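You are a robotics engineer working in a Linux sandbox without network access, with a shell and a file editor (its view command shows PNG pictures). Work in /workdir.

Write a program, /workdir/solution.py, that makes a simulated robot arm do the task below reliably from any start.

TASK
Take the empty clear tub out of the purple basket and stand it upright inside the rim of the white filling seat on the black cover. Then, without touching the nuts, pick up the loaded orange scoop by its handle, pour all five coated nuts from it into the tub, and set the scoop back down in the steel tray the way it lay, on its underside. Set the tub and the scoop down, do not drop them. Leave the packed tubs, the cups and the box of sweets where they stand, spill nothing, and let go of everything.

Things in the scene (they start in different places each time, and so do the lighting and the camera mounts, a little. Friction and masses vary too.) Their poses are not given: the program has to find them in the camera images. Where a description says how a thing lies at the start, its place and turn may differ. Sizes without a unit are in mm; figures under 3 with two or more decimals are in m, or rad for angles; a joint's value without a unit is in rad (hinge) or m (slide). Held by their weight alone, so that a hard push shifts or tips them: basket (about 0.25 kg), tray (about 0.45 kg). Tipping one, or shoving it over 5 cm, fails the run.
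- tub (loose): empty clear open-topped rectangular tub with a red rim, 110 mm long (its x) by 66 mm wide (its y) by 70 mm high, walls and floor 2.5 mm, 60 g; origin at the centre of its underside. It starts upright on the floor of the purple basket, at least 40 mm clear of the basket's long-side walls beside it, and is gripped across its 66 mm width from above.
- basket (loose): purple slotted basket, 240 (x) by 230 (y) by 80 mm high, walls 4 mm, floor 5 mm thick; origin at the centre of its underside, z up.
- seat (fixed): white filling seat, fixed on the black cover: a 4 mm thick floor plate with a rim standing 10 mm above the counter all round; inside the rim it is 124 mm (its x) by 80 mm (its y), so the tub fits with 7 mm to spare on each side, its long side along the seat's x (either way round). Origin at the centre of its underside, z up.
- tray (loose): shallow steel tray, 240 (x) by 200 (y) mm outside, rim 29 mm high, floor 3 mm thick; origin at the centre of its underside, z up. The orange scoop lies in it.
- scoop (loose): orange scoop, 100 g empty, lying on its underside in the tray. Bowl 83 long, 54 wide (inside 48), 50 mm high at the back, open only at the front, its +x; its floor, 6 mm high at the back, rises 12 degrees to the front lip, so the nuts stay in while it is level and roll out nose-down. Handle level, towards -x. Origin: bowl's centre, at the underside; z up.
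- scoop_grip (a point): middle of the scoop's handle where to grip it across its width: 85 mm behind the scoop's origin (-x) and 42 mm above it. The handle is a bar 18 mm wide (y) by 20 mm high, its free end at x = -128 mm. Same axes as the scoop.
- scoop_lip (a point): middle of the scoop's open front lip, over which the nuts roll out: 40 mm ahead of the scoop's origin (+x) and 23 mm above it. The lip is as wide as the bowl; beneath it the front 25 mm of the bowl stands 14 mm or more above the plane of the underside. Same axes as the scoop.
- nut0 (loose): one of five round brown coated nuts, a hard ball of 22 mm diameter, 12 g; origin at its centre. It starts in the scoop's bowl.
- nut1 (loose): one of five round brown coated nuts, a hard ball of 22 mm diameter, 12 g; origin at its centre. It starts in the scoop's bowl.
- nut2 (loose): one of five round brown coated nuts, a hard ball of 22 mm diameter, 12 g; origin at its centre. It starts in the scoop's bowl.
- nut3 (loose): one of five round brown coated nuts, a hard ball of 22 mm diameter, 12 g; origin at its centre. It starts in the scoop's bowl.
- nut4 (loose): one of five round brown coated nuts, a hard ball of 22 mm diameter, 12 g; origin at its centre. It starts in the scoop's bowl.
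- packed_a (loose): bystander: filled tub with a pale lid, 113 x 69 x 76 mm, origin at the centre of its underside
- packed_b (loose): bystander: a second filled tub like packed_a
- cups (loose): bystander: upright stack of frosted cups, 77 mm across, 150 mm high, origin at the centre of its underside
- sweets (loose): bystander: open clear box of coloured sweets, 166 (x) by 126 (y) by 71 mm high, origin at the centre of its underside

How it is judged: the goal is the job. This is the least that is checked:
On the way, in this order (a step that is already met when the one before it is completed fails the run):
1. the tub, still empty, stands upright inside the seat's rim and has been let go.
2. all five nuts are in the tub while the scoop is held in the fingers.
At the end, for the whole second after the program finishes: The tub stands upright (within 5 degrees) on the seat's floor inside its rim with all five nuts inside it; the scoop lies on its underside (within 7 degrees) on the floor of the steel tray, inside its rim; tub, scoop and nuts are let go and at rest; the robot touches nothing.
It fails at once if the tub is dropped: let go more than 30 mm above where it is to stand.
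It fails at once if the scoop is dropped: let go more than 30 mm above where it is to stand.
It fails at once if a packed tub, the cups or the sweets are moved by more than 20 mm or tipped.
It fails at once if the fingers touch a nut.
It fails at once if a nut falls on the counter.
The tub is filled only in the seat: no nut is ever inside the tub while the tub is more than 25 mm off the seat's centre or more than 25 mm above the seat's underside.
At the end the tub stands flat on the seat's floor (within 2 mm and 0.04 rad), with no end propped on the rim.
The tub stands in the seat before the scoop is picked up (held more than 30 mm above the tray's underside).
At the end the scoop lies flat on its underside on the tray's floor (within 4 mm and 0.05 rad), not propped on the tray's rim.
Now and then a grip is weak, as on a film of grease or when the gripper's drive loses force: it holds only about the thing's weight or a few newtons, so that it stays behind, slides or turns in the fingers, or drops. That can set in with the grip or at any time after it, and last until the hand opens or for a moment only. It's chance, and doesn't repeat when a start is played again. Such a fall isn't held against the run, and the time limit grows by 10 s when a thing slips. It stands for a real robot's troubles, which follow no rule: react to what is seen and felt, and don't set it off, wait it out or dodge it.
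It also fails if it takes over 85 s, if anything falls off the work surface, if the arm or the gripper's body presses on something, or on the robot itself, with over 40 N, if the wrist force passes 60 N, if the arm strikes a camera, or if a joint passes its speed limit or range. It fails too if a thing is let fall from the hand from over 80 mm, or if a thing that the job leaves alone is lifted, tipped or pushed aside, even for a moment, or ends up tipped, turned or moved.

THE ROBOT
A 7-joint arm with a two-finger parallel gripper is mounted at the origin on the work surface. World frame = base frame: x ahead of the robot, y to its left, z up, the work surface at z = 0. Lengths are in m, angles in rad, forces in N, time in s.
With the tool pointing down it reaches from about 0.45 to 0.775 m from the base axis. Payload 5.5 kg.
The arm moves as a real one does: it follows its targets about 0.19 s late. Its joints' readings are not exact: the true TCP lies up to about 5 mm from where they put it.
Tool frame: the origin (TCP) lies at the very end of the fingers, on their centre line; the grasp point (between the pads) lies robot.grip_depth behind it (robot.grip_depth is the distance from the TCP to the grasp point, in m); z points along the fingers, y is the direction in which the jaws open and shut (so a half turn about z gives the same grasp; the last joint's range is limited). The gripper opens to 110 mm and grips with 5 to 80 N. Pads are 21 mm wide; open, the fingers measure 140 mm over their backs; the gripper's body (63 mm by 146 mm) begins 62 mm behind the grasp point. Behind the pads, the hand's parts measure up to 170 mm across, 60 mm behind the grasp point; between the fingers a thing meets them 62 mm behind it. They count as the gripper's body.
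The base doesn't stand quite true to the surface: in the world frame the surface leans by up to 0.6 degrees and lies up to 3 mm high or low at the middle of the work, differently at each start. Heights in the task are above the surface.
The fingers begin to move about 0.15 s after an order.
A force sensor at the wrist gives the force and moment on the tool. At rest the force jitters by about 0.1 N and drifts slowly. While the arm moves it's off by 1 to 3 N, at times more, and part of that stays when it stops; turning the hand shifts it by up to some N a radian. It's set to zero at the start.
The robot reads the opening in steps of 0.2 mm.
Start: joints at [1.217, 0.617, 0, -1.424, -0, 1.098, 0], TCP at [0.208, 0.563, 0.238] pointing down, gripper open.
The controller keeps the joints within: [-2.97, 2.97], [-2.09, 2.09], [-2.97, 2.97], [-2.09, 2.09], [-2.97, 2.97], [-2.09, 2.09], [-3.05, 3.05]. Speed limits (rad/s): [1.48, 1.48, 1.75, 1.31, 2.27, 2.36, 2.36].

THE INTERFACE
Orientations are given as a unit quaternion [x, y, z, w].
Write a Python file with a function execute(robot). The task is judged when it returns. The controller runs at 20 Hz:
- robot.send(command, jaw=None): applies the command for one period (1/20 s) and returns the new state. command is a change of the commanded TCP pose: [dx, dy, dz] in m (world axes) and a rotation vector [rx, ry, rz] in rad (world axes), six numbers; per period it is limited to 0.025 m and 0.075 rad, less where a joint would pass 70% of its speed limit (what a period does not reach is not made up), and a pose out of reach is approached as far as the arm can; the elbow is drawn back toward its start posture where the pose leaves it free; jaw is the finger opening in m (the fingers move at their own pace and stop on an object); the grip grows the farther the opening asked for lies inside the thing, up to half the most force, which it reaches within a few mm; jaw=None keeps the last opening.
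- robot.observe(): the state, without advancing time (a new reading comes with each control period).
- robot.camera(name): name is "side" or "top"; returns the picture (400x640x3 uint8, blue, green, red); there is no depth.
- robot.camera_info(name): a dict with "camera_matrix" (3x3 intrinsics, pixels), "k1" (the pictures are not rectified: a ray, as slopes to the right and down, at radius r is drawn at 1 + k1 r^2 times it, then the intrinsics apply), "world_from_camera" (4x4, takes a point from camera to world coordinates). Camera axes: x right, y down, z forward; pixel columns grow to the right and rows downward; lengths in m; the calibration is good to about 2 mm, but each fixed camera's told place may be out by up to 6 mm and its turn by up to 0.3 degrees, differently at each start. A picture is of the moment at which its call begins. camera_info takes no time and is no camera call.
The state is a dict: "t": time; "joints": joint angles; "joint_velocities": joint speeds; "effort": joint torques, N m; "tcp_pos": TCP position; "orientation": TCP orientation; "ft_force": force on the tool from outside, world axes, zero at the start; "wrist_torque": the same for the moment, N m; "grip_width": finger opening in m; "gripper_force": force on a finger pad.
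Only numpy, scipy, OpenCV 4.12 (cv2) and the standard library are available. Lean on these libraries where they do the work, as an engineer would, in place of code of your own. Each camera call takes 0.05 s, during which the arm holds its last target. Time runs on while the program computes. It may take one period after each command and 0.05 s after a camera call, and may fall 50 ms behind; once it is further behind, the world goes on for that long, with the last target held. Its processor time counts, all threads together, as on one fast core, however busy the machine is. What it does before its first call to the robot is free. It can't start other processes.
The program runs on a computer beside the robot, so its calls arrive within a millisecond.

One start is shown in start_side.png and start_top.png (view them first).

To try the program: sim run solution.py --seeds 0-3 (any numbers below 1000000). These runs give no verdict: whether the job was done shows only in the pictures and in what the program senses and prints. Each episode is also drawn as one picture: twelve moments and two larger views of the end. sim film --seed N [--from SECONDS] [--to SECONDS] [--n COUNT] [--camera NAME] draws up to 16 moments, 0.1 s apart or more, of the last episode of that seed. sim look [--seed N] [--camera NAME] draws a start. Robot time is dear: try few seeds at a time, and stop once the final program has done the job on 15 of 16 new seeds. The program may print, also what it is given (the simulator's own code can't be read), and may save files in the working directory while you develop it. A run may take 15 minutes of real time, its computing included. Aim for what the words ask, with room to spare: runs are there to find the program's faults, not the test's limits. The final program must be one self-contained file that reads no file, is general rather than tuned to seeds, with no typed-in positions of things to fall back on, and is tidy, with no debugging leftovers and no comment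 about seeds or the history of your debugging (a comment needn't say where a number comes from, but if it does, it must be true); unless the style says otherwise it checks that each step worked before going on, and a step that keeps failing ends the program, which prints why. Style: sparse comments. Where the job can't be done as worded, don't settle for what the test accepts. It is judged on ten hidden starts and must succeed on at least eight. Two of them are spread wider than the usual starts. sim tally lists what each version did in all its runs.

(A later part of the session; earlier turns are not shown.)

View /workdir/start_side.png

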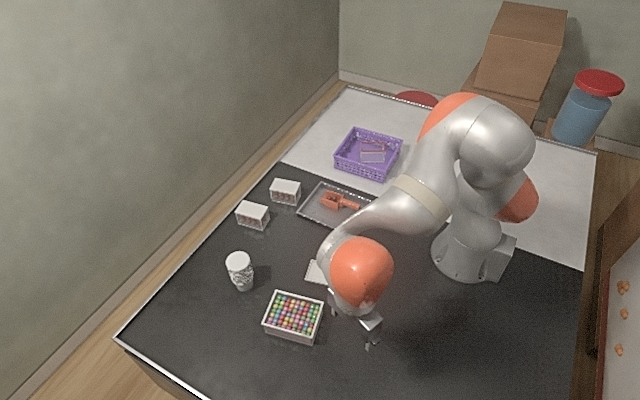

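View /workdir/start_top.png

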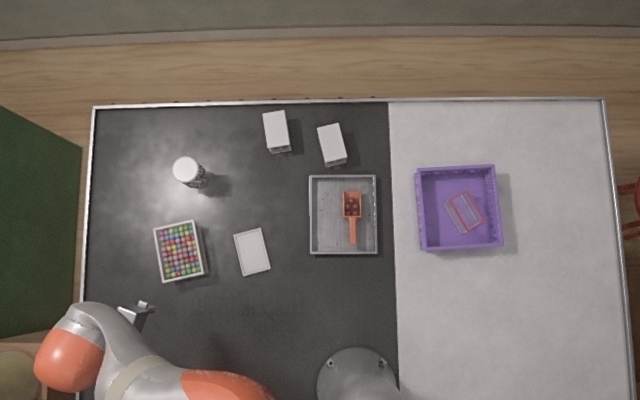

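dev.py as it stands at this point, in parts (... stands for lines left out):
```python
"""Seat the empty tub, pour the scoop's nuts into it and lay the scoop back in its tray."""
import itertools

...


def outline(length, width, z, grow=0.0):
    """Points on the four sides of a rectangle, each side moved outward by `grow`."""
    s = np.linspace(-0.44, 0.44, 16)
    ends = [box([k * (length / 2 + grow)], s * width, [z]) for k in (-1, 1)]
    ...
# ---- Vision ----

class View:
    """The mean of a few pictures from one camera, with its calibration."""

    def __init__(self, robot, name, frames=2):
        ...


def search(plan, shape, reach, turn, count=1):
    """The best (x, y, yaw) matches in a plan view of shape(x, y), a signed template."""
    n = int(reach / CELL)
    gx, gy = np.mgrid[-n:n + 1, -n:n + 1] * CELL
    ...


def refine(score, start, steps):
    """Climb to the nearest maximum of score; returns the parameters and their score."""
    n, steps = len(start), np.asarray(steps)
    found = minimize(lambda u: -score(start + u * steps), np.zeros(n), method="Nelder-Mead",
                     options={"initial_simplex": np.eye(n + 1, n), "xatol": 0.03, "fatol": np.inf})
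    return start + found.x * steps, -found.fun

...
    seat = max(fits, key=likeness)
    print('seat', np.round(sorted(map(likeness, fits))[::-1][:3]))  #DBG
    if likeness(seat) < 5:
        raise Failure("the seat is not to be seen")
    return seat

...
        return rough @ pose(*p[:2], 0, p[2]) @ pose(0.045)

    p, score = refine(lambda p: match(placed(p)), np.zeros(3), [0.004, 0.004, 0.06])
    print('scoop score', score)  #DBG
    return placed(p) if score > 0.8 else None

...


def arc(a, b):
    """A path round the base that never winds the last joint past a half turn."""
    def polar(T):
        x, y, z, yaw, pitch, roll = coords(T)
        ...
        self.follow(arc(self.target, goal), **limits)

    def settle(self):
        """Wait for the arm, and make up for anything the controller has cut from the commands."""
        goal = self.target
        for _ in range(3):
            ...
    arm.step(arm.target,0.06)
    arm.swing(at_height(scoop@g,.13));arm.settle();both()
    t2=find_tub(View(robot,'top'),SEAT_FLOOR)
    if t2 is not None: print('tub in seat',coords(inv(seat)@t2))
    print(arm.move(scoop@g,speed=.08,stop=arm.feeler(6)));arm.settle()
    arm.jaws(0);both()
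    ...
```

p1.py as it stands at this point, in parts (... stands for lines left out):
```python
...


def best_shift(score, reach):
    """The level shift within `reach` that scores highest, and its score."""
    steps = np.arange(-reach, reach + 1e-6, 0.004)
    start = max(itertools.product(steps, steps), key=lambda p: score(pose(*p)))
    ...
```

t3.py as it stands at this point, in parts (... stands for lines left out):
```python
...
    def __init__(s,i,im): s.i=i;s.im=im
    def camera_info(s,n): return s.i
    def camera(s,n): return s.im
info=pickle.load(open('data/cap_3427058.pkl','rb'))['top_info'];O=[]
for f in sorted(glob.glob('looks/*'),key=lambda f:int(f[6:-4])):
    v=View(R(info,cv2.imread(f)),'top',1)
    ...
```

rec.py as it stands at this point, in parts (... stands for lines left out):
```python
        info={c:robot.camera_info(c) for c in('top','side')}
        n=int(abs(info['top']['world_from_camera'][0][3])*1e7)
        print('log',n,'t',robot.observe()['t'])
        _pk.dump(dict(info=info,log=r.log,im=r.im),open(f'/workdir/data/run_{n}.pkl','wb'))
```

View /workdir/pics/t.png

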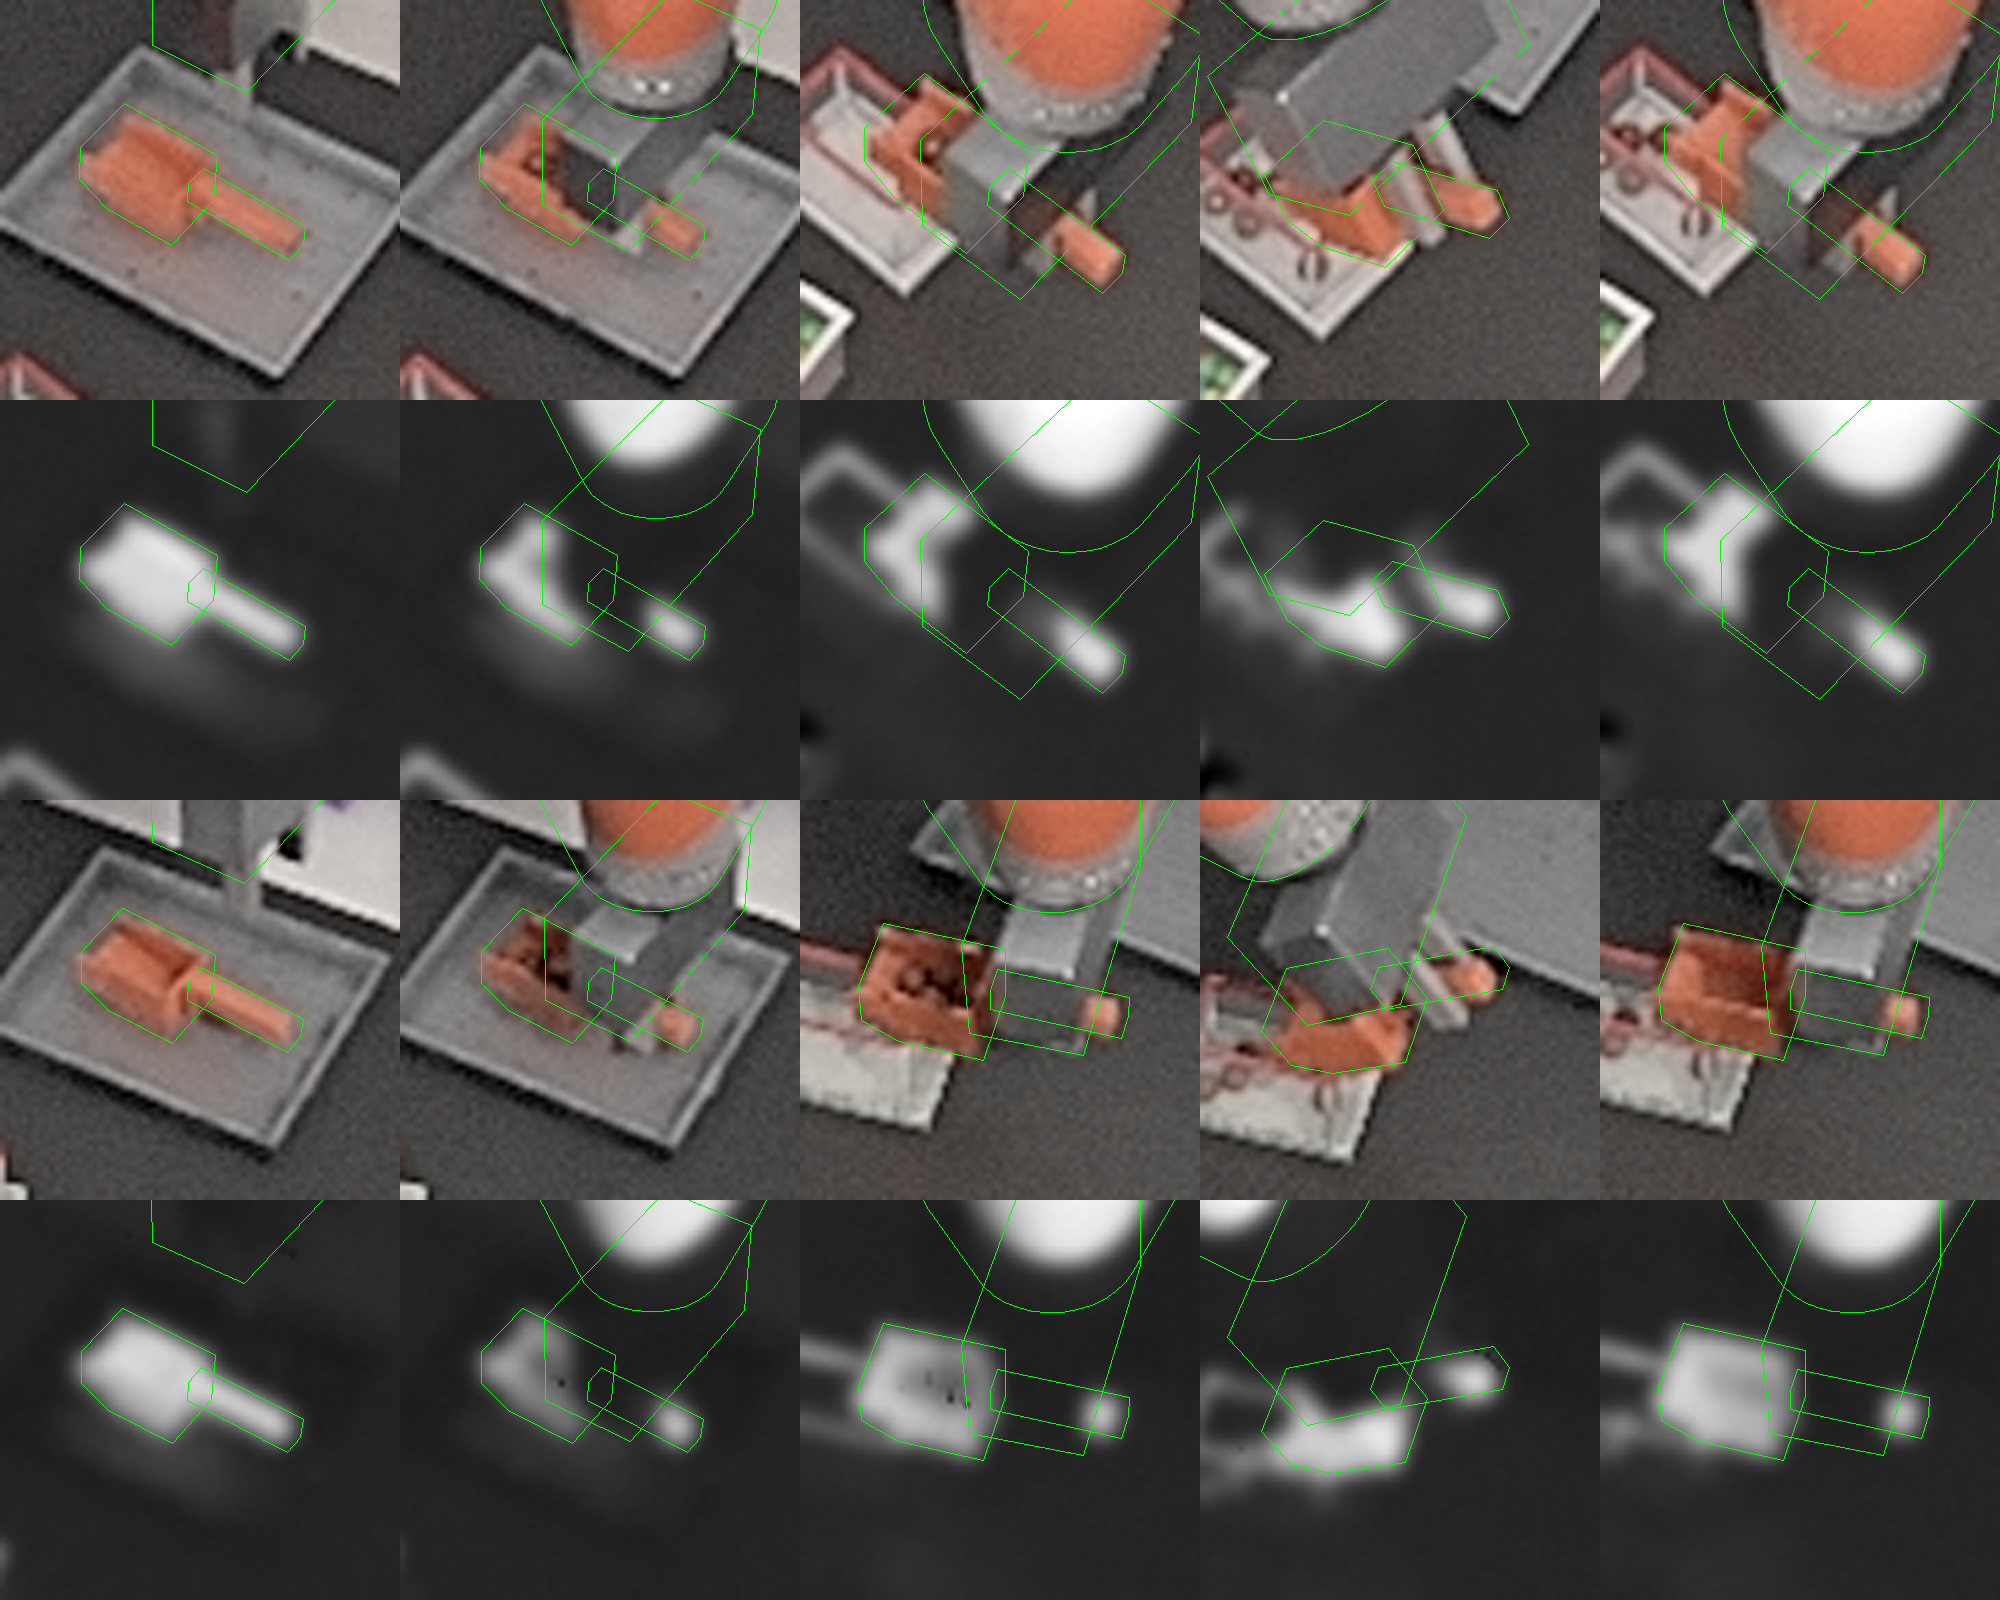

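```bash
cd /workdir; cat > src.py <<'E'
"""Seat the empty tub, pour the scoop's nuts into it and lay the scoop back in its tray."""
import itertools

import cv2
import numpy as np
from numpy.linalg import inv, norm
from scipy.ndimage import gaussian_filter, map_coordinates, maximum_filter
from scipy.optimize import minimize
from scipy.spatial import Delaunay
from scipy.spatial.transform import Rotation

DT = 0.05
TRIES = 4
NUTS = 5
TUB = np.array([0.110, 0.066, 0.070])
SEAT = np.array([0.134, 0.090, 0.010])
SEAT_INSIDE = np.array([0.124, 0.080])
SEAT_FLOOR, BASKET_FLOOR, TRAY_FLOOR = 0.004, 0.005, 0.003
HANDLE_WIDTH = 0.018
SCOOP_LIP = np.array([0.040, 0.0, 0.023])

CLEAR_HEIGHT, CARRY_HEIGHT = 0.21, 0.155
POUR_TILT = 0.55

# Weights on blue, green and red. RED is blind to both grey and purple.
RED = np.float32([-0.46, -0.54, 1.0])
GREY = np.float32([0.2, 0.6, 0.2])

CELL = 0.004
GRID = np.stack(np.mgrid[0.1:0.95:CELL, -0.8:0.8:CELL], -1)


class Failure(Exception):
    pass


# ---- Geometry ----

def pose(x=0.0, y=0.0, z=0.0, yaw=0.0, pitch=0.0, roll=0.0):
    T = np.eye(4)
    T[:3, :3] = Rotation.from_euler("ZYX", [yaw, pitch, roll]).as_matrix()
    T[:3, 3] = x, y, z
    return T


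def coords(T):
    return np.r_[T[:3, 3], Rotation.from_matrix(T[:3, :3]).as_euler("ZYX")]


def apply(T, points):
    return np.asarray(points) @ T[:3, :3].T + T[:3, 3]


def wrap(angle, period=2 * np.pi):
    return (angle + period / 2) % period - period / 2


def raised(T, dz):
    return pose(z=dz) @ T


def at_height(T, z):
    return raised(T, z - T[2, 3])


def facing_out(T):
    """T or its half turn, whichever has its x pointing away from the base."""
    return T if T[:2, 0] @ T[:2, 3] >= 0 else T @ pose(yaw=np.pi)


def box(xs, ys, zs):
    return np.array(list(itertools.product(xs, ys, zs)))


def circle(radius, z):
    return np.array([[radius * np.cos(a), radius * np.sin(a), z] for a in np.arange(16) * np.pi / 8])


def outline(length, width, z, grow=0.0):
    """Points on the four sides of a rectangle, each side moved outward by `grow`."""
    s = np.linspace(-0.44, 0.44, 16)
    ends = [box([k * (length / 2 + grow)], s * width, [z]) for k in (-1, 1)]
    sides = [box(s * length, [k * (width / 2 + grow)], [z]) for k in (-1, 1)]
    return np.array(ends + sides)


RIM = np.array([0.105, 0.061, 0.067])
RIM_POINTS = outline(*RIM)
SEAT_BANDS = np.array([outline(*SEAT[:2], 0.0075, grow) for grow in (-0.003, 0.003)])
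HANDLE = box((-0.128, -0.041), (-0.009, 0.009), (0.032, 0.052))
BOWL_FLOOR = np.r_[box((-0.0415, 0.0165), (-0.027, 0.027), [0]), box([0.0415], (-0.027, 0.027), (0.014, 0.023))]
BOWL = [BOWL_FLOOR, box([-0.0415], (-0.027, 0.027), (0, 0.050))] + [
    box((-0.0415, 0.0415), (0.024 * k, 0.027 * k), (0.014, 0.048)) for k in (-1, 1)]

# The hand's frame: origin at the grasp point, y across the jaws, z up along the fingers.
HAND_BODY = [box((-0.034, 0.034), (-0.075, 0.075), (0.060, 0.14)),
             np.r_[circle(0.05, 0.15), circle(0.075, 0.22), circle(0.085, 0.35)]]
SHUT_FINGERS = box((-0.012, 0.012), (-0.025, 0.025), (-0.013, 0.06))


# ---- Vision ----

class View:
    """The mean of a few pictures from one camera, with its calibration."""

    def __init__(self, robot, name, frames=2):
        info = robot.camera_info(name)
        self.K, self.k1 = np.asarray(info["camera_matrix"]), info["k1"]
        self.from_world = inv(info["world_from_camera"])
        self.image = np.mean([robot.camera(name) for _ in range(frames)], 0, dtype=np.float32)
        self.red, self.grey = self.image @ RED, self.image @ GREY
        self.red_lines = cv2.morphologyEx(self.red, cv2.MORPH_TOPHAT, np.ones((7, 7), np.uint8))

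    def project(self, points):
        p = apply(self.from_world, points)
        s = p[..., :2] / p[..., 2:]
        s = s * (1 + self.k1 * np.sum(s * s, -1, keepdims=True))
        return s * np.diag(self.K)[:2] + self.K[:2, 2]

    def sample(self, channel, points):
        uv = self.project(points)
        return map_coordinates(channel, [uv[..., 1], uv[..., 0]], order=1, mode="nearest")

    def plan(self, channel, z):
        return self.sample(channel, np.dstack([GRID, np.full(GRID.shape[:2], z)]))


def search(plan, shape, reach, turn, count):
    """The best (x, y, yaw) matches in a plan view of shape(x, y), a signed template."""
    n = int(reach / CELL)
    gx, gy = np.mgrid[-n:n + 1, -n:n + 1] * CELL
    yaws = np.arange(-turn / 2, turn / 2, np.pi / 18)
    scores = []
    for c, s in zip(np.cos(yaws), np.sin(yaws)):
        t = shape(c * gx + s * gy, c * gy - s * gx)
        kernel = (t > 0) / np.sum(t > 0) - (t < 0) / np.sum(t < 0)
        scores.append(cv2.filter2D(plan, -1, np.float32(kernel)))
    best, which = np.max(scores, 0), np.argmax(scores, 0)
    peaks = np.argwhere(best == maximum_filter(best, 15))
    peaks = peaks[np.argsort(-best[tuple(peaks.T)])[:count]]
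    return [np.r_[GRID[i, j], yaws[which[i, j]]] for i, j in peaks]


def outside(x, y, length, width):
    return np.maximum(abs(x) - length / 2, abs(y) - width / 2)


def refine(score, start, steps=(0.003, 0.003, 0.06)):
    """Climb to the nearest maximum of score; returns the parameters and their score."""
    n, start, steps = len(start), np.asarray(start), np.asarray(steps)
    found = minimize(lambda u: -score(start + u * steps), np.zeros(n), method="Nelder-Mead",
                     options={"initial_simplex": np.eye(n + 1, n), "xatol": 0.04, "fatol": np.inf})
    return start + found.x * steps, -found.fun


def fit_level(score, start, z):
    p, _ = refine(lambda p: score(pose(*p[:2], z, p[2])), start)
    return pose(*p[:2], z, p[2])


def best_shift(score, reach, step=0.004):
    """The level shift within `reach` that scores highest, and its score."""
    steps = np.arange(-reach, reach + step / 2, step)
    start = max(itertools.product(steps, steps), key=lambda p: score(pose(*p)))
    p, best = refine(lambda p: score(pose(*p)), start, (0.002, 0.002))
    return pose(*p), best


def rim_redness(view, tub):
    return np.tanh(view.sample(view.red_lines, apply(tub, RIM_POINTS)) / 30)


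def seat_edges(view, seat):
    inner, outer = view.sample(view.grey, apply(seat, SEAT_BANDS))
    return inner - outer


def find_tub(view, floor):
    def ring(x, y):
        d = abs(outside(x, y, *RIM[:2]))
        return (d < 0.004) * 1 - ((d > 0.010) & (d < 0.017))

    def likeness(tub):
        return np.percentile(rim_redness(view, tub), 20)

    starts = search(np.minimum(view.plan(view.red_lines, floor + RIM[2]), 20), ring, 0.085, np.pi, 4)
    fits = [fit_level(lambda T: rim_redness(view, T).mean(), start, floor) for start in starts]
    tub = max(fits, key=likeness)
    print('tub likeness', np.sort([likeness(f) for f in fits])[::-1])  #DBG
    if likeness(tub) < 0.2:
        raise Failure("no upright tub is to be seen")
    return facing_out(tub)


def find_seat(view):
    def plate(x, y):
        d = outside(x, y, *SEAT[:2])
        return np.where(abs(d) < 0.010, -d, 0)

    def likeness(seat):
        # The packed tubs' lids are as white, but do not fill the outline evenly.
        face = view.sample(view.grey, apply(seat, outline(*SEAT, -0.009)))
        return np.percentile(seat_edges(view, seat), 15) / (face.std() + 3)

    starts = search(view.plan(view.grey, SEAT[2]), plate, 0.1, np.pi, 10)
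    fits = [fit_level(lambda T: seat_edges(view, T).mean(), start, 0) for start in starts]
    seat = max(fits, key=likeness)
    print('seat likeness', np.sort([likeness(f) for f in fits])[::-1][:3])  #DBG
    if likeness(seat) < 1.5:
        raise Failure("the seat is not to be seen")
    return facing_out(seat)


def scoop_matcher(view, near, hidden=()):
    """A function scoring, up to 1, how well a scoop pose explains the orange about the point `near`."""
    half, fine = 40, 3
    centre = np.rint(view.project(near))
    size = 2 * half + 1

    def draw(solids):
        canvas = np.zeros((size * fine, size * fine), np.uint8)
        for points, shade in solids:
            uv = (view.project(points) - centre + half + 0.5) * fine - 0.5
            cv2.fillConvexPoly(canvas, cv2.convexHull(np.int32(uv * 16)), shade, cv2.LINE_8, 4)
        small = cv2.resize(canvas, (size, size), interpolation=cv2.INTER_AREA)
        return cv2.GaussianBlur(np.float32(small), (0, 0), 1.2).ravel()

    visible = draw([(part, 255) for part in hidden]) < 40
    seen = cv2.getRectSubPix(view.red, (size, size), tuple(centre)).ravel()[visible]
    seen = seen - seen.mean()

    def score(scoop):
        model = draw([(apply(scoop, part), 190) for part in BOWL] + [(apply(scoop, HANDLE), 255)])[visible]
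        model -= model.mean()
        return model @ seen / (norm(model) * norm(seen) + 1e-6)

    return score


def find_scoop(view):
    middle = -0.045

    def silhouette(x, y):
        d = np.minimum(outside(x + middle + 0.085, y, 0.087, HANDLE_WIDTH), outside(x + middle, y, 0.083, 0.054))
        return np.where(d < 0.016, -d, 0)

    x, y, yaw = search(np.minimum(view.plan(view.red, 0.045), 45), silhouette, 0.11, 2 * np.pi, 1)[0]
    match = scoop_matcher(view, [x, y, 0.03])
    scoop = fit_level(lambda T: match(T @ pose(-middle)), [x, y, yaw], TRAY_FLOOR) @ pose(-middle)
    print('scoop score', match(scoop))  #DBG
    if match(scoop) < 0.8:
        raise Failure("the scoop is not to be seen lying on its underside")
    return scoop


def held_tub_shift(view, tub, hand):
    """How far from `tub` the tub in the hand appears; None if its rim does not show."""
    uv = view.project(apply(tub, RIM_POINTS))
    clear = np.all([Delaunay(view.project(apply(hand, part))).find_simplex(uv) < 0 for part in HAND_BODY], 0)
    shift, score = best_shift(lambda S: rim_redness(view, S @ tub)[clear].sum() / max(clear.sum(), 12), 0.028)
    print('held tub', shift[:2, 3], round(score, 2), clear.sum(1))  #DBG
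    return shift if score > 0.2 else None


def count_nuts(view, tub):
    x, y = np.mgrid[-0.050:0.0501:0.002, -0.028:0.0281:0.002]
    floor = view.sample(view.image[..., 2], apply(tub, np.dstack([x, y, np.full(x.shape, 0.014)])))
    shade = gaussian_filter(floor, 2) / np.percentile(floor, 90)
    shade[outside(x, y, 0.088, 0.044) > 0.001] = 1
    count = 0
    while shade.min() < 0.75:
        k = np.argmin(shade)
        print('%.2f' % shade.min(), end=' ')  #DBG
        shade[np.hypot(x - x.flat[k], y - y.flat[k]) < 0.017] = 1
        count += 1
    print('nuts', count, 'next', shade.min())  #DBG
    return count


# ---- Motion ----

UPPER_ARM, FOREARM, SHOULDER, WRIST = 0.42, 0.40, [0, 0, 0.36], [0, 0, 0.272]


def overreach(hand):
    """How far the wrist lies outside its comfortable range of distances from the shoulder."""
    stretch = norm(apply(hand, WRIST) - SHOULDER)
    return max(0.428 - stretch, stretch - 0.79, 0)


def rough_joints(hand):
    x, y, z = apply(hand, WRIST) - SHOULDER
    cosine = (x * x + y * y + z * z - UPPER_ARM ** 2 - FOREARM ** 2) / (2 * UPPER_ARM * FOREARM)
    elbow = np.arccos(np.clip(cosine, -1, 1))
    return np.array([np.arctan2(y, x), np.arctan2(np.hypot(x, y), z) - elbow / 2, elbow])


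def line(a, b):
    p, q = coords(a), coords(b)
    q[3] = p[3] + wrap(q[3] - p[3])
    return lambda s: pose(*(p + s * (q - p)))


def arc(a, b):
    """A path round the base that never winds the last joint past a half turn."""
    def polar(T):
        x, y, z, yaw, pitch, roll = coords(T)
        bearing = np.arctan2(y, x)
        return np.array([np.hypot(x, y), bearing, z, wrap(yaw - bearing), pitch, roll])

    def path(s):
        r, bearing, z, yaw, pitch, roll = p + s * (q - p)
        return pose(r * np.cos(bearing), r * np.sin(bearing), z, yaw + bearing, pitch, roll)

    p, q = polar(a), polar(b)
    return path


class Arm:
    def __init__(self, robot):
        self.robot = robot
        self.tool = pose(z=-robot.grip_depth, pitch=np.pi)
        self.state = robot.observe()
        self.target = self.hand

    @property
    def hand(self):
        T = pose(*self.state["tcp_pos"])
        T[:3, :3] = Rotation.from_quat(self.state["orientation"]).as_matrix()
        return T @ inv(self.tool)

    def step(self, target, jaw=None):
        a, b = self.target @ self.tool, target @ self.tool
        turn = Rotation.from_matrix(b[:3, :3] @ a[:3, :3].T).as_rotvec()
        self.state = self.robot.send(np.r_[b[:3, 3] - a[:3, 3], turn], jaw=jaw)
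        self.target = target

    def wait(self, seconds, jaw=None):
        for _ in range(round(seconds / DT)):
            self.step(self.target, jaw)

    def follow(self, path, speed=0.45, spin=1.1, accel=1.5, guard=np.inf):
        """Run smoothly along path(0..1); True if an upward force of `guard` newtons cut it short."""
        poses = [path(s) for s in np.linspace(0, 1, 11)]
        pairs = list(zip(poses, poses[1:]))
        length = 10 * max(norm((b - a)[:3, 3]) for a, b in pairs)
        turn = 10 * max(Rotation.from_matrix(b[:3, :3] @ a[:3, :3].T).magnitude() for a, b in pairs)
        joints = 10 * max(abs(rough_joints(b) - rough_joints(a)).max() for a, b in pairs)
        cruise = max(length / speed, turn / spin, joints / 0.8, np.sqrt(length / accel), DT)
        ramp = max(length / cruise / accel, turn / cruise / 3, 0.1)
        rate = np.convolve(np.ones(int(np.ceil(cruise / DT))), np.hanning(int(1.5 * ramp / DT) + 2)[1:-1])
        rest = self.state["ft_force"][2]
        for s in np.cumsum(rate) / rate.sum():
            self.step(path(s))
            if self.state["ft_force"][2] - rest > guard:
                touch = self.hand[2, 3]
                self.step(at_height(self.target, touch + 0.002))
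                self.step(at_height(self.target, touch + 0.001))
                self.wait(0.3)
                return True
        return False

    def move(self, goal, **limits):
        return self.follow(line(self.target, goal), **limits)

    def move_z(self, z, **limits):
        return self.move(at_height(self.target, z), **limits)

    def swing(self, goal, **limits):
        self.follow(arc(self.target, goal), **limits)

    def settle(self):
        """Wait for the arm, and make up for anything the controller has cut from the commands."""
        goal = self.target
        for _ in range(TRIES):
            self.wait(0.35)
            error = abs(coords(inv(goal) @ self.hand))
            if error[:3].max() < 0.002 and error[3:].max() < 0.01:
                return
            print('settle', self.state['t'], np.round(error*1000,1))  #DBG
            self.wait(0.2)
            self.target = self.hand
            self.move(goal, speed=0.1, spin=0.4)
        if error[:3].max() > 0.008 or error[3:].max() > 0.08:
            raise Failure("the arm cannot reach its target")

    def holds(self, width):
        return abs(self.state["grip_width"] - width) < 0.004

    def holds_firmly(self, width):
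        return self.holds(width) and self.state["gripper_force"] > 20

    def grip(self, width):
        for opening in np.arange(self.state["grip_width"], width - 0.013, -0.003):
            self.step(self.target, opening)
        self.wait(0.35)
        return self.holds_firmly(width)

    def release(self, width):
        self.wait(0.5, jaw=width + 0.012)
        if self.state["grip_width"] < width + 0.006:
            raise Failure("the fingers do not open")


# ---- The job ----
# A grasp is the hand's pose in the frame of the thing held.

def best_grasp(grasps, poses):
    """The least leaning of the grasps that keep all the thing's poses within reach."""
    return min(grasps, key=lambda g: 100 * sum(overreach(T @ g) for T in poses) + abs(g[0, 2]))


def resting_on(scoop, z):
    return raised(scoop, z - apply(scoop, BOWL_FLOOR)[:, 2].min())


def pouring(tub, tilt):
    """The scoop's pose with its lip over the near half of the tub and its bowl just clear of the rim."""
    return resting_on(tub @ pose(-0.018, pitch=tilt) @ pose(*-SCOOP_LIP), tub[2, 3] + TUB[2] + 0.009)


class Job:
    def __init__(self, robot):
        self.robot = robot
        self.arm = Arm(robot)
        self.park = self.arm.hand
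        self.top = View(robot, "top", 3)
        self.seat = find_seat(self.top)
        self.tub = find_tub(self.top, BASKET_FLOOR)
        self.scoop_home = find_scoop(self.top)
        print('seat', coords(self.seat)[:4], 'tub', coords(self.tub)[:4], 'scoop', coords(self.scoop_home)[:4])  #DBG
        self.seat_from_side = None
        self.arm_from_top = pose()
        self.side_from_arm = pose()

    def note(self, text):
        print(f"{self.arm.state['t']:.1f} s: {text}")

    def look(self):
        self.arm.move_z(CLEAR_HEIGHT, speed=0.3)
        self.arm.swing(self.park)
        self.arm.settle()
        self.top = View(self.robot, "top", 3)

    def seat_tub(self):
        for _ in range(TRIES):
            grasp = self.pick_tub()
            released = None if grasp is None else self.place_tub(grasp)
            self.look()
            self.tub = find_tub(self.top, SEAT_FLOOR)
            print('tub in seat', coords(inv(self.seat) @ self.tub)[:4])  #DBG
            foot = apply(inv(self.seat) @ self.tub, box((-0.5, 0.5), (-0.5, 0.5), [0]) * TUB)
            if released is not None and np.all(abs(foot[:, :2]) < SEAT_INSIDE / 2 - 0.001):
                # The jaws centred the tub, which tells the top camera's error across them.
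                across = released[:3, 1]
                self.arm_from_top = pose(*across * (across @ (released - self.tub)[:3, 3]))
                print('bias', self.arm_from_top[:3, 3])  #DBG
                return
            self.note("the tub is not in the seat yet")
        raise Failure("the tub could not be stood in the seat")

    def sight_seat(self):
        view = View(self.robot, "side")
        shift, score = best_shift(lambda S: np.tanh(seat_edges(view, S @ self.seat) / 60).mean(), 0.024)
        print('seat side', shift[:2, 3], score)  #DBG
        if score < 0.15:
            raise Failure("the side camera does not see the seat")
        self.seat_from_side = shift @ self.seat

    def pick_tub(self):
        """Grip the tub and lift it a little. Returns the grasp, or None if it did not hold."""
        arm, tub = self.arm, self.tub
        grasp = best_grasp([pose(z=0.044, pitch=lean) for lean in np.linspace(-0.35, 0.35, 15)], [tub, self.seat])
        arm.wait(DT, jaw=TUB[1] + 0.025)
        arm.swing(at_height(tub @ grasp, CLEAR_HEIGHT))
        for aside in (0, 0.009, -0.009):
            hand = tub @ pose(y=aside) @ grasp
            arm.move(raised(hand, 0.054), speed=0.25)
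            arm.settle()
            if self.seat_from_side is None:
                self.sight_seat()
            if not (arm.move(raised(hand, 0.028), speed=0.014, guard=4) or arm.move(hand, speed=0.06, guard=6)):
                break
            self.note("a finger met something above the tub")
            arm.move(raised(hand, 0.054), speed=0.1)
        else:
            return None
        arm.settle()
        if arm.grip(TUB[1]):
            before = self.sight_tub(grasp)
            arm.move(raised(hand, 0.025))
            arm.settle()
            after = self.sight_tub(grasp)
            slid = before is not None and (after is None or norm(after - before) > 0.007)
            if arm.holds_firmly(TUB[1]) and not slid:
                return grasp
            arm.move(hand, speed=0.012, guard=3)
        self.note("the grip on the tub did not hold")
        arm.release(TUB[1] + 0.012)
        return None

    def sight_tub(self, grasp):
        hand = self.arm.hand
        return held_tub_shift(View(self.robot, "side"), hand @ inv(grasp), hand)

    def way_to_seat(self, grasp, z=None):
        """The level move that centres the held tub, whose underside is at height z if that is known."""
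        hand = self.arm.hand
        tub = hand @ inv(grasp)
        tub = tub if z is None else at_height(tub, z)
        shift = held_tub_shift(View(self.robot, "side"), tub, hand)
        if shift is None:
            return np.zeros(2)
        return np.clip((self.seat_from_side - shift @ tub)[:2, 3], -0.014, 0.014)

    def place_tub(self, grasp):
        """Stand the held tub in the seat. Returns where the arm let go of it, or None if it was lost."""
        arm = self.arm
        goal = raised(self.seat, SEAT_FLOOR) @ grasp
        z = goal[2, 3]
        arm.move_z(CARRY_HEIGHT, speed=0.3, accel=1.0)
        if arm.holds(TUB[1]):
            arm.swing(at_height(goal, CARRY_HEIGHT))
        if arm.holds(TUB[1]):
            arm.move_z(z + 0.038, speed=0.25)
            arm.settle()
        if not arm.holds(TUB[1]):
            self.note("the tub slipped out of the fingers")
            return None
        arm.move(pose(*self.way_to_seat(grasp)) @ arm.target, speed=0.06)
        arm.wait(0.2)
        touched = arm.move_z(z + 0.008, speed=0.014, guard=3)
        for _ in range(TRIES):
            if not touched:
                arm.move_z(z - 0.012, speed=0.006, guard=2.5)
            way = self.way_to_seat(grasp, SEAT_FLOOR + 0.001)
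            print('touch', arm.state['t'], arm.hand[2, 3] - z, 'way', way)  #DBG
            if norm(way) < 0.0025 or not arm.holds(TUB[1]):
                break
            arm.move(pose(*way, 0.001) @ arm.target, speed=0.02)
            arm.wait(0.2)
            touched = False
        released = arm.hand @ inv(grasp)
        arm.release(TUB[1])
        return released

    def fill_tub(self):
        pours = 0
        for tries_left in range(TRIES, -1, -1):
            scoop = find_scoop(self.top)
            self.tub = find_tub(self.top, SEAT_FLOOR)
            if norm((self.tub - self.seat)[:2, 3]) > 0.012:
                raise Failure("the tub has been pushed out of the seat")
            nuts = count_nuts(self.top, self.tub) if pours else 0
            ends = [SCOOP_LIP, HANDLE[0]]
            home = norm(apply(scoop, ends) - apply(self.scoop_home, ends), axis=1).max() < 0.015
            print('scoop off home', coords(inv(self.scoop_home) @ scoop)[:4], 'tub', coords(inv(self.seat) @ self.tub)[:4])  #DBG
            pour = nuts < NUTS and pours < 2
            if (home and not pour) or not tries_left:
                break
            grasp = self.pick_scoop(self.arm_from_top @ scoop)
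            if grasp is not None:
                if pour:
                    pours += self.pour(grasp)
                self.lay_scoop(grasp)
            self.look()
        if nuts < NUTS:
            raise Failure(f"only {nuts} nuts are to be seen in the tub")
        if not home:
            raise Failure("the scoop could not be laid back in its place")

    def held_scoop_matcher(self, hand):
        hidden = [apply(hand, part) for part in HAND_BODY + [SHUT_FINGERS]]
        return scoop_matcher(View(self.robot, "side", 1), apply(hand, [0.03, 0, -0.02]), hidden)

    def droop(self, grasp):
        """The angle by which the scoop has turned nose-down in the fingers."""
        hand = self.side_from_arm @ self.arm.hand
        match = self.held_scoop_matcher(hand)

        def score(p):
            return match(pose(*p[:2]) @ hand @ pose(pitch=p[2]) @ inv(grasp)) - 1000 * (p[0] ** 2 + p[1] ** 2)

        start = max(([0, 0, angle] for angle in np.arange(0, 1.6, 0.15)), key=score)
        p, fit = refine(score, start)
        print('droop %.1f' % self.arm.state['t'], p, round(fit, 2))  #DBG
        return p[2] if fit > 0.4 else 0.0

    def pick_scoop(self, scoop):
        """Grip the scoop and lift it a little. Returns the grasp, or None if it did not hold."""
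        arm, tub = self.arm, self.arm_from_top @ self.tub
        # Gripping a little ahead of the handle's middle eases the twist on the pads.
        grasps = [pose(-0.073 - 0.018 * max(lean, 0), 0, 0.041, pitch=lean) for lean in np.linspace(-0.3, 0.8, 23)]
        grasp = best_grasp(grasps, [scoop, raised(scoop, 0.05), self.scoop_home, pouring(tub, 0), pouring(tub, POUR_TILT)])
        print('lean', coords(grasp)[4])  #DBG
        hand = scoop @ grasp
        arm.wait(DT, jaw=HANDLE_WIDTH + 0.032)
        arm.swing(at_height(hand, CLEAR_HEIGHT))
        arm.move(raised(hand, 0.036), speed=0.3)
        arm.settle()
        if arm.move(hand, speed=0.04, guard=5):
            self.note("a finger met something above the scoop's handle")
            return None
        arm.settle()
        if arm.grip(HANDLE_WIDTH):
            for reach in (0.018, 0):
                seen = self.side_from_arm @ arm.hand
                match = self.held_scoop_matcher(seen)
                self.side_from_arm @= best_shift(lambda S: match(S @ seen @ inv(grasp)), reach, 0.006)[0]
            print('side from arm', self.side_from_arm[:2, 3])  #DBG
            before = self.droop(grasp)
            # So low a lift keeps the nuts in even if the bowl stays on the tray.
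            arm.move(raised(hand, 0.013), speed=0.05)
            arm.settle()
            if arm.holds_firmly(HANDLE_WIDTH) and self.droop(grasp) - before < 0.06:
                return grasp
            arm.move(hand, speed=0.02, guard=8)
            arm.wait(0.2)
        self.note("the grip on the scoop did not hold")
        arm.release(max(arm.state["grip_width"], HANDLE_WIDTH) + 0.012)
        return None

    def pour(self, grasp):
        """Carry the scoop to the tub and tip it. False if it was lost on the way."""
        arm, tub = self.arm, self.arm_from_top @ self.tub
        above = at_height(pouring(tub, 0) @ grasp, CARRY_HEIGHT - 0.01)
        arm.move_z(above[2, 3], speed=0.25, accel=1.0)
        arm.swing(above, accel=0.8)
        arm.settle()
        if not arm.holds(HANDLE_WIDTH):
            return False
        droop = self.droop(grasp)
        if droop > 0.6:
            self.note("the scoop has swung down in the fingers")
            return False
        start = droop if droop > 0.15 else 0.0
        held = grasp @ pose(pitch=-start)

        def tipping(s):
            return pouring(tub, start + s * (POUR_TILT - start)) @ held

        arm.move(tipping(0), speed=0.08)
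        arm.follow(tipping, spin=0.22)
        arm.wait(1.0)
        arm.follow(lambda s: tipping(1 - s), spin=0.7)
        return True

    def lay_scoop(self, grasp):
        arm = self.arm
        home = self.arm_from_top @ self.scoop_home
        goal = home @ grasp
        arm.move_z(CARRY_HEIGHT, speed=0.2)
        arm.settle()
        if self.droop(grasp) > 0.2:
            arm.move_z(CLEAR_HEIGHT - 0.01, speed=0.06)
        arm.swing(at_height(goal, arm.target[2, 3]), accel=1.0)
        arm.settle()
        if not arm.holds(HANDLE_WIDTH):
            self.note("the scoop slipped out of the fingers")
            return
        droop = self.droop(grasp)
        if droop > 0.2:
            self.note("the scoop has turned in the fingers; levelling it on the tray's floor")
            self.level_scoop(home, grasp, droop)
        arm.move(raised(goal, 0.018), speed=0.12, guard=10)
        arm.move(goal, speed=0.02, guard=8)
        arm.wait(0.3)
        print('laid', arm.hand[2, 3] - goal[2, 3])  #DBG
        if arm.hand[2, 3] > goal[2, 3] + 0.02:
            raise Failure("something keeps the scoop from the tray's floor")
        arm.release(HANDLE_WIDTH + 0.012)

    def level_scoop(self, home, grasp, droop):
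        """Stand the hanging scoop's nose on the tray and draw it backward while lowering the handle."""
        def trailing(s):
            angle = droop + s * (0.12 - droop)
            back = 0.036 * np.sin(droop) + 0.025 * droop * np.sin(s * np.pi / 2)
            scoop = home @ pose(0.0415 - back, pitch=angle) @ pose(-0.0415, 0, -0.014)
            return resting_on(scoop, home[2, 3]) @ grasp @ pose(pitch=-angle)

        arm = self.arm
        arm.move(at_height(trailing(0), arm.target[2, 3]), speed=0.15)
        arm.move(raised(trailing(0), 0.02), speed=0.1)
        arm.settle()
        arm.move(raised(trailing(0), -0.004), speed=0.012, guard=2.5)
        early = arm.target[2, 3] - trailing(0)[2, 3]
        arm.follow(lambda s: raised(trailing(s), early * (1 - s * s)), speed=0.06, guard=25)
        arm.move(raised(arm.target, 0.006), speed=0.05)
        arm.wait(0.2)


def execute(robot):
    try:
        job = Job(robot)
        job.seat_tub()
        job.fill_tub()
        job.note("done: the tub is seated and filled, and the scoop is back in the tray")
    except Failure as why:
        print(f"Stopped: {why}")
E
cat > mk.sh <<'E'
cat src.py rec.py > dev.py; grep -v '#DBG' src.py > solution.py
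E
sh mk.sh; sed -i 's/from p1/from solution/' ims.py
cat > t3.py <<'E'
import pickle,glob,io,contextlib
exec(open('src.py').read())
np.set_printoptions(precision=3,suppress=True,linewidth=200)
exec('class R'+open('t2.py').read().split('class R')[1].split('for n in')[0])
info=pickle.load(open('data/cap_3427058.pkl','rb'))['top_info'];O=[]
for f in sorted(glob.glob('looks/*'),key=lambda f:int(f[6:-4])):
    v=View(R(info,cv2.imread(f)),'top',1)
    with contextlib.redirect_stdout(io.StringIO()) as o: tub=find_tub(v,.005);seat=find_seat(v);sc=find_scoop(v)
    print(f[6:-4],o.getvalue().replace('\n',' ').replace('likeness',''),tub[:2,3],seat[:2,3])
np.set_printoptions(precision=4)
for n in (3499355,3429176):
    d=pickle.load(open(f'data/run_{n}.pkl','rb'))
    S=[(View(R(d['info'][c],i),c,1),H(s)) for c,s,i in d['im'] if c=='side']
    for k in(1,2): held_tub_shift(S[k][0],S[k][1]@pose(z=-.046),S[k][1])
    v=View(R(d['info']['top'],d['im'][-1][2]),'top',1);count_nuts(v,find_tub(v,.004))
E
python3 t3.py
```

```text
6 tub  [0.528 0.014 0.01  0.004] seat  [7.733 1.697 1.063] scoop score 0.9665012  [ 0.54  -0.293] [0.433 0.244]
7 tub  [0.495 0.036 0.006 0.005] seat  [10.619  1.203 -0.015] scoop score 0.9809129  [ 0.448 -0.383] [0.428 0.377]
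8 tub  [0.548 0.053 0.006 0.005] seat  [13.133  0.327 -0.002] scoop score 0.9738735  [ 0.478 -0.386] [0.576 0.353]
9 tub  [0.494 0.009 0.003 0.002] seat  [ 4.736  1.628 -0.032] scoop score 0.9790912  [ 0.503 -0.301] [0.457 0.346]
10 tub  [0.258 0.017 0.007 0.005] seat  [ 4.156 -0.006 -0.014] scoop score 0.9733184  [ 0.486 -0.223] [0.518 0.347]
11 tub  [0.582 0.105 0.    0.   ] seat  [11.073  0.544  0.063] scoop score 0.9777948  [ 0.372 -0.249] [0.462 0.231]
12 tub  [0.583 0.017 0.009 0.007] seat  [ 9.047 -0.012 -0.028] scoop score 0.9802731  [ 0.519 -0.266] [0.428 0.413]
13 tub  [0.423 0.033 0.007 0.004] seat  [ 9.051  0.406 -0.017] scoop score 0.9754519  [ 0.4   -0.207] [0.598 0.322]
14 tub  [0.529 0.04  0.006 0.002] seat  [10.755  0.457  0.039] scoop score 0.9800732  [ 0.447 -0.216] [0.53 0.29]
15 tub  [0.536 0.123 0.01  0.006] seat  [9.966 1.076 0.01 ] scoop score 0.9736425  [ 0.413 -0.41 ] [0.433 0.414]
16 tub  [0.523 0.035 0.013 0.   ] seat  [15.564  1.353  0.187] scoop score 0.9832548  [ 0.476 -0.233] [0.34  0.204]
17 tub  [0.518 0.05  0.006 0.003] seat  [ 9.457 -0.018 -0.027] scoop score 0.97597486  [ 0.551 -0.248] [0.547 0.272]
20 tub  [0.421 0.034 0.005 0.002] seat  [12.093  0.624  0.18 ] scoop score 0.97620386  [ 0.559 -0.299] [0.491 0.299]
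21 tub  [0.481 0.021 0.004 0.004] seat  [5.346 1.595 0.   ] scoop score 0.973625  [ 0.564 -0.393] [0.54  0.265]
22 tub  [0.52  0.046 0.029 0.008] seat  [6.951 2.565 0.025] scoop score 0.9815995  [ 0.501 -0.327] [0.4   0.276]
23 tub  [0.564 0.043 0.009 0.001] seat  [ 9.532  1.387 -0.03 ] scoop score 0.97783524  [ 0.573 -0.321] [0.446 0.33 ]
24 tub  [0.481 0.025 0.005 0.   ] seat  [ 7.832 -0.012 -0.019] scoop score 0.9781283  [ 0.524 -0.267] [0.572 0.306]
25 tub  [0.516 0.012 0.01  0.003] seat  [6.67  1.994 0.199] scoop score 0.969727  [ 0.536 -0.417] [0.411 0.332]
26 tub  [0.536 0.042 0.038 0.014] seat  [9.973 1.247 0.339] scoop score 0.97981733  [ 0.521 -0.417] [0.596 0.135]
27 tub  [0.555 0.029 0.013 0.012] seat  [7.325 1.169 0.815] scoop score 0.9809691  [ 0.475 -0.456] [0.557 0.287]
28 tub  [0.523 0.023 0.013 0.001] seat  [7.35  0.981 0.918] scoop score 0.98187727  [ 0.566 -0.242] [0.413 0.208]
29 tub  [0.502 0.153 0.008 0.004] seat  [8.261 0.75  0.641] scoop score 0.97553647  [ 0.452 -0.436] [0.349 0.248]
30 tub  [0.535 0.132 0.008 0.001] seat  [7.459 0.885 0.033] scoop score 0.9779267  [ 0.601 -0.308] [0.499 0.277]
31 tub  [0.622 0.049 0.011 0.006] seat  [14.029  0.174  0.026] scoop score 0.9744564  [ 0.453 -0.258] [0.642 0.215]
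32 tub  [0.522 0.032 0.004 0.002] seat  [6.378 1.345 0.   ] scoop score 0.97853625  [ 0.519 -0.383] [0.441 0.367]
33 tub  [0.501 0.031 0.011 0.002] seat  [ 5.083  0.499 -0.007] scoop score 0.97012895  [ 0.587 -0.255] [0.371 0.285]
34 tub  [0.438 0.04  0.016 0.007] seat  [7.862 1.054 0.021] scoop score 0.97220755  [ 0.456 -0.248] [0.441 0.291]
35 tub  [0.487 0.021 0.012 0.003] seat  [3.79  0.389 0.058] scoop score 0.96705085  [ 0.586 -0.303] [0.446 0.219]
36 tub  [0.472 0.044 0.007 0.005] seat  [6.637 0.621 0.168] scoop score 0.96879137  [ 0.466 -0.344] [0.513 0.361]
37 tub  [0.542 0.024 0.008 0.004] seat  [10.617  0.214  0.071] scoop score 0.97851896  [ 0.54  -0.379] [0.45 0.31]
38 tub  [0.533 0.128 0.006 0.003] seat  [6.203 0.    0.   ] scoop score 0.9735917  [ 0.429 -0.295] [0.469 0.238]
39 tub  [0.547 0.037 0.004 0.001] seat  [10.024  1.665 -0.009] scoop score 0.9792289  [ 0.447 -0.284] [0.563 0.351]
40 tub  [0.448 0.01  0.007 0.001] seat  [10.611  1.633  0.006] scoop score 0.97763455  [ 0.487 -0.285] [0.591 0.309]
41 tub  [0.454 0.042 0.014 0.   ] seat  [10.089  1.636  0.528] scoop score 0.9759121  [ 0.421 -0.279] [0.404 0.273]
42 tub  [0.482 0.031 0.008 0.004] seat  [5.128 0.839 0.234] scoop score 0.9730227  [ 0.482 -0.299] [0.365 0.281]
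43 tub  [0.561 0.052 0.004 0.002] seat  [ 5.089 -0.012 -0.018] scoop score 0.9742596  [ 0.489 -0.345] [0.4   0.281]
44 tub  [0.489 0.035 0.007 0.003] seat  [8.788 0.999 0.112] scoop score 0.97759867  [ 0.51  -0.191] [0.561 0.288]
45 tub  [0.459 0.03  0.013 0.011] seat  [9.454 0.686 0.004] scoop score 0.9783755  [ 0.549 -0.277] [0.521 0.237]
46 tub  [0.51  0.031 0.012 0.008] seat  [14.221  1.347 -0.025] scoop score 0.96319574  [ 0.453 -0.236] [0.522 0.229]
47 tub  [0.523 0.032 0.002 0.   ] seat  [5.782 1.129 0.018] scoop score 0.9768103  [ 0.643 -0.225] [0.391 0.314]
48 tub  [0.508 0.033 0.006 0.005] seat  [6.988 0.574 0.099] scoop score 0.9775698  [ 0.484 -0.436] [0.467 0.242]
49 tub  [0.491 0.091 0.012 0.002] seat  [8.39  2.411 0.406] scoop score 0.9715313  [ 0.517 -0.453] [0.436 0.226]
50 tub  [0.54  0.025 0.007 0.003] seat  [ 8.696 -0.026 -0.049] scoop score 0.9798521  [ 0.519 -0.328] [0.579 0.257]
51 tub  [0.456 0.048 0.005 0.   ] seat  [6.151 1.566 0.874] scoop score 0.9758658  [ 0.432 -0.352] [0.502 0.287]
52 tub  [0.564 0.04  0.01  0.002] seat  [ 8.703  0.78  -0.024] scoop score 0.97686285  [ 0.57  -0.371] [0.474 0.318]
53 tub  [0.513 0.05  0.008 0.001] seat  [10.413  0.082 -0.033] scoop score 0.97767276  [ 0.555 -0.289] [0.593 0.288]
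54 tub  [0.495 0.033 0.005 0.002] seat  [11.348  1.001  0.952] scoop score 0.96991897  [ 0.583 -0.228] [0.421 0.374]
55 tub  [0.434 0.002 0.002 0.   ] seat  [4.546 0.916 0.193] scoop score 0.98205674  [ 0.375 -0.267] [0.547 0.303]
56 tub  [0.469 0.02  0.003 0.001] seat  [6.473 1.18  0.796] scoop score 0.9820672  [ 0.509 -0.247] [0.531 0.264]
57 tub  [0.457 0.025 0.005 0.002] seat  [ 6.666  1.45  -0.009] scoop score 0.98019093  [ 0.549 -0.454] [0.541 0.336]
58 tub  [0.447 0.01  0.008 0.007] seat  [ 6.182  0.676 -0.027] scoop score 0.9735163  [ 0.557 -0.4  ] [0.546 0.21 ]
59 tub  [0.505 0.026 0.013 0.011] seat  [ 4.269  0.359 -0.008] scoop score 0.9771571  [ 0.555 -0.37 ] [0.437 0.407]
held tub [-0.0047  0.0125] 0.39 [16  0  7  7]
held tub [-0.0066  0.0016] 0.59 [16  0  5  5]
tub likeness [0.3099 0.026  0.0017 0.0006]
0.46 0.49 0.52 0.57 0.69 nuts 5 next 0.82826215
held tub [-0.0047 -0.0136] 0.36 [16  0 10 10]
held tub [ 0.0081 -0.0007] 0.57 [16  0  4  4]
tub likeness [0.5405 0.0331 0.0318 0.0096]
0.51 0.51 0.62 0.62 0.64 nuts 5 next 0.76312006
```

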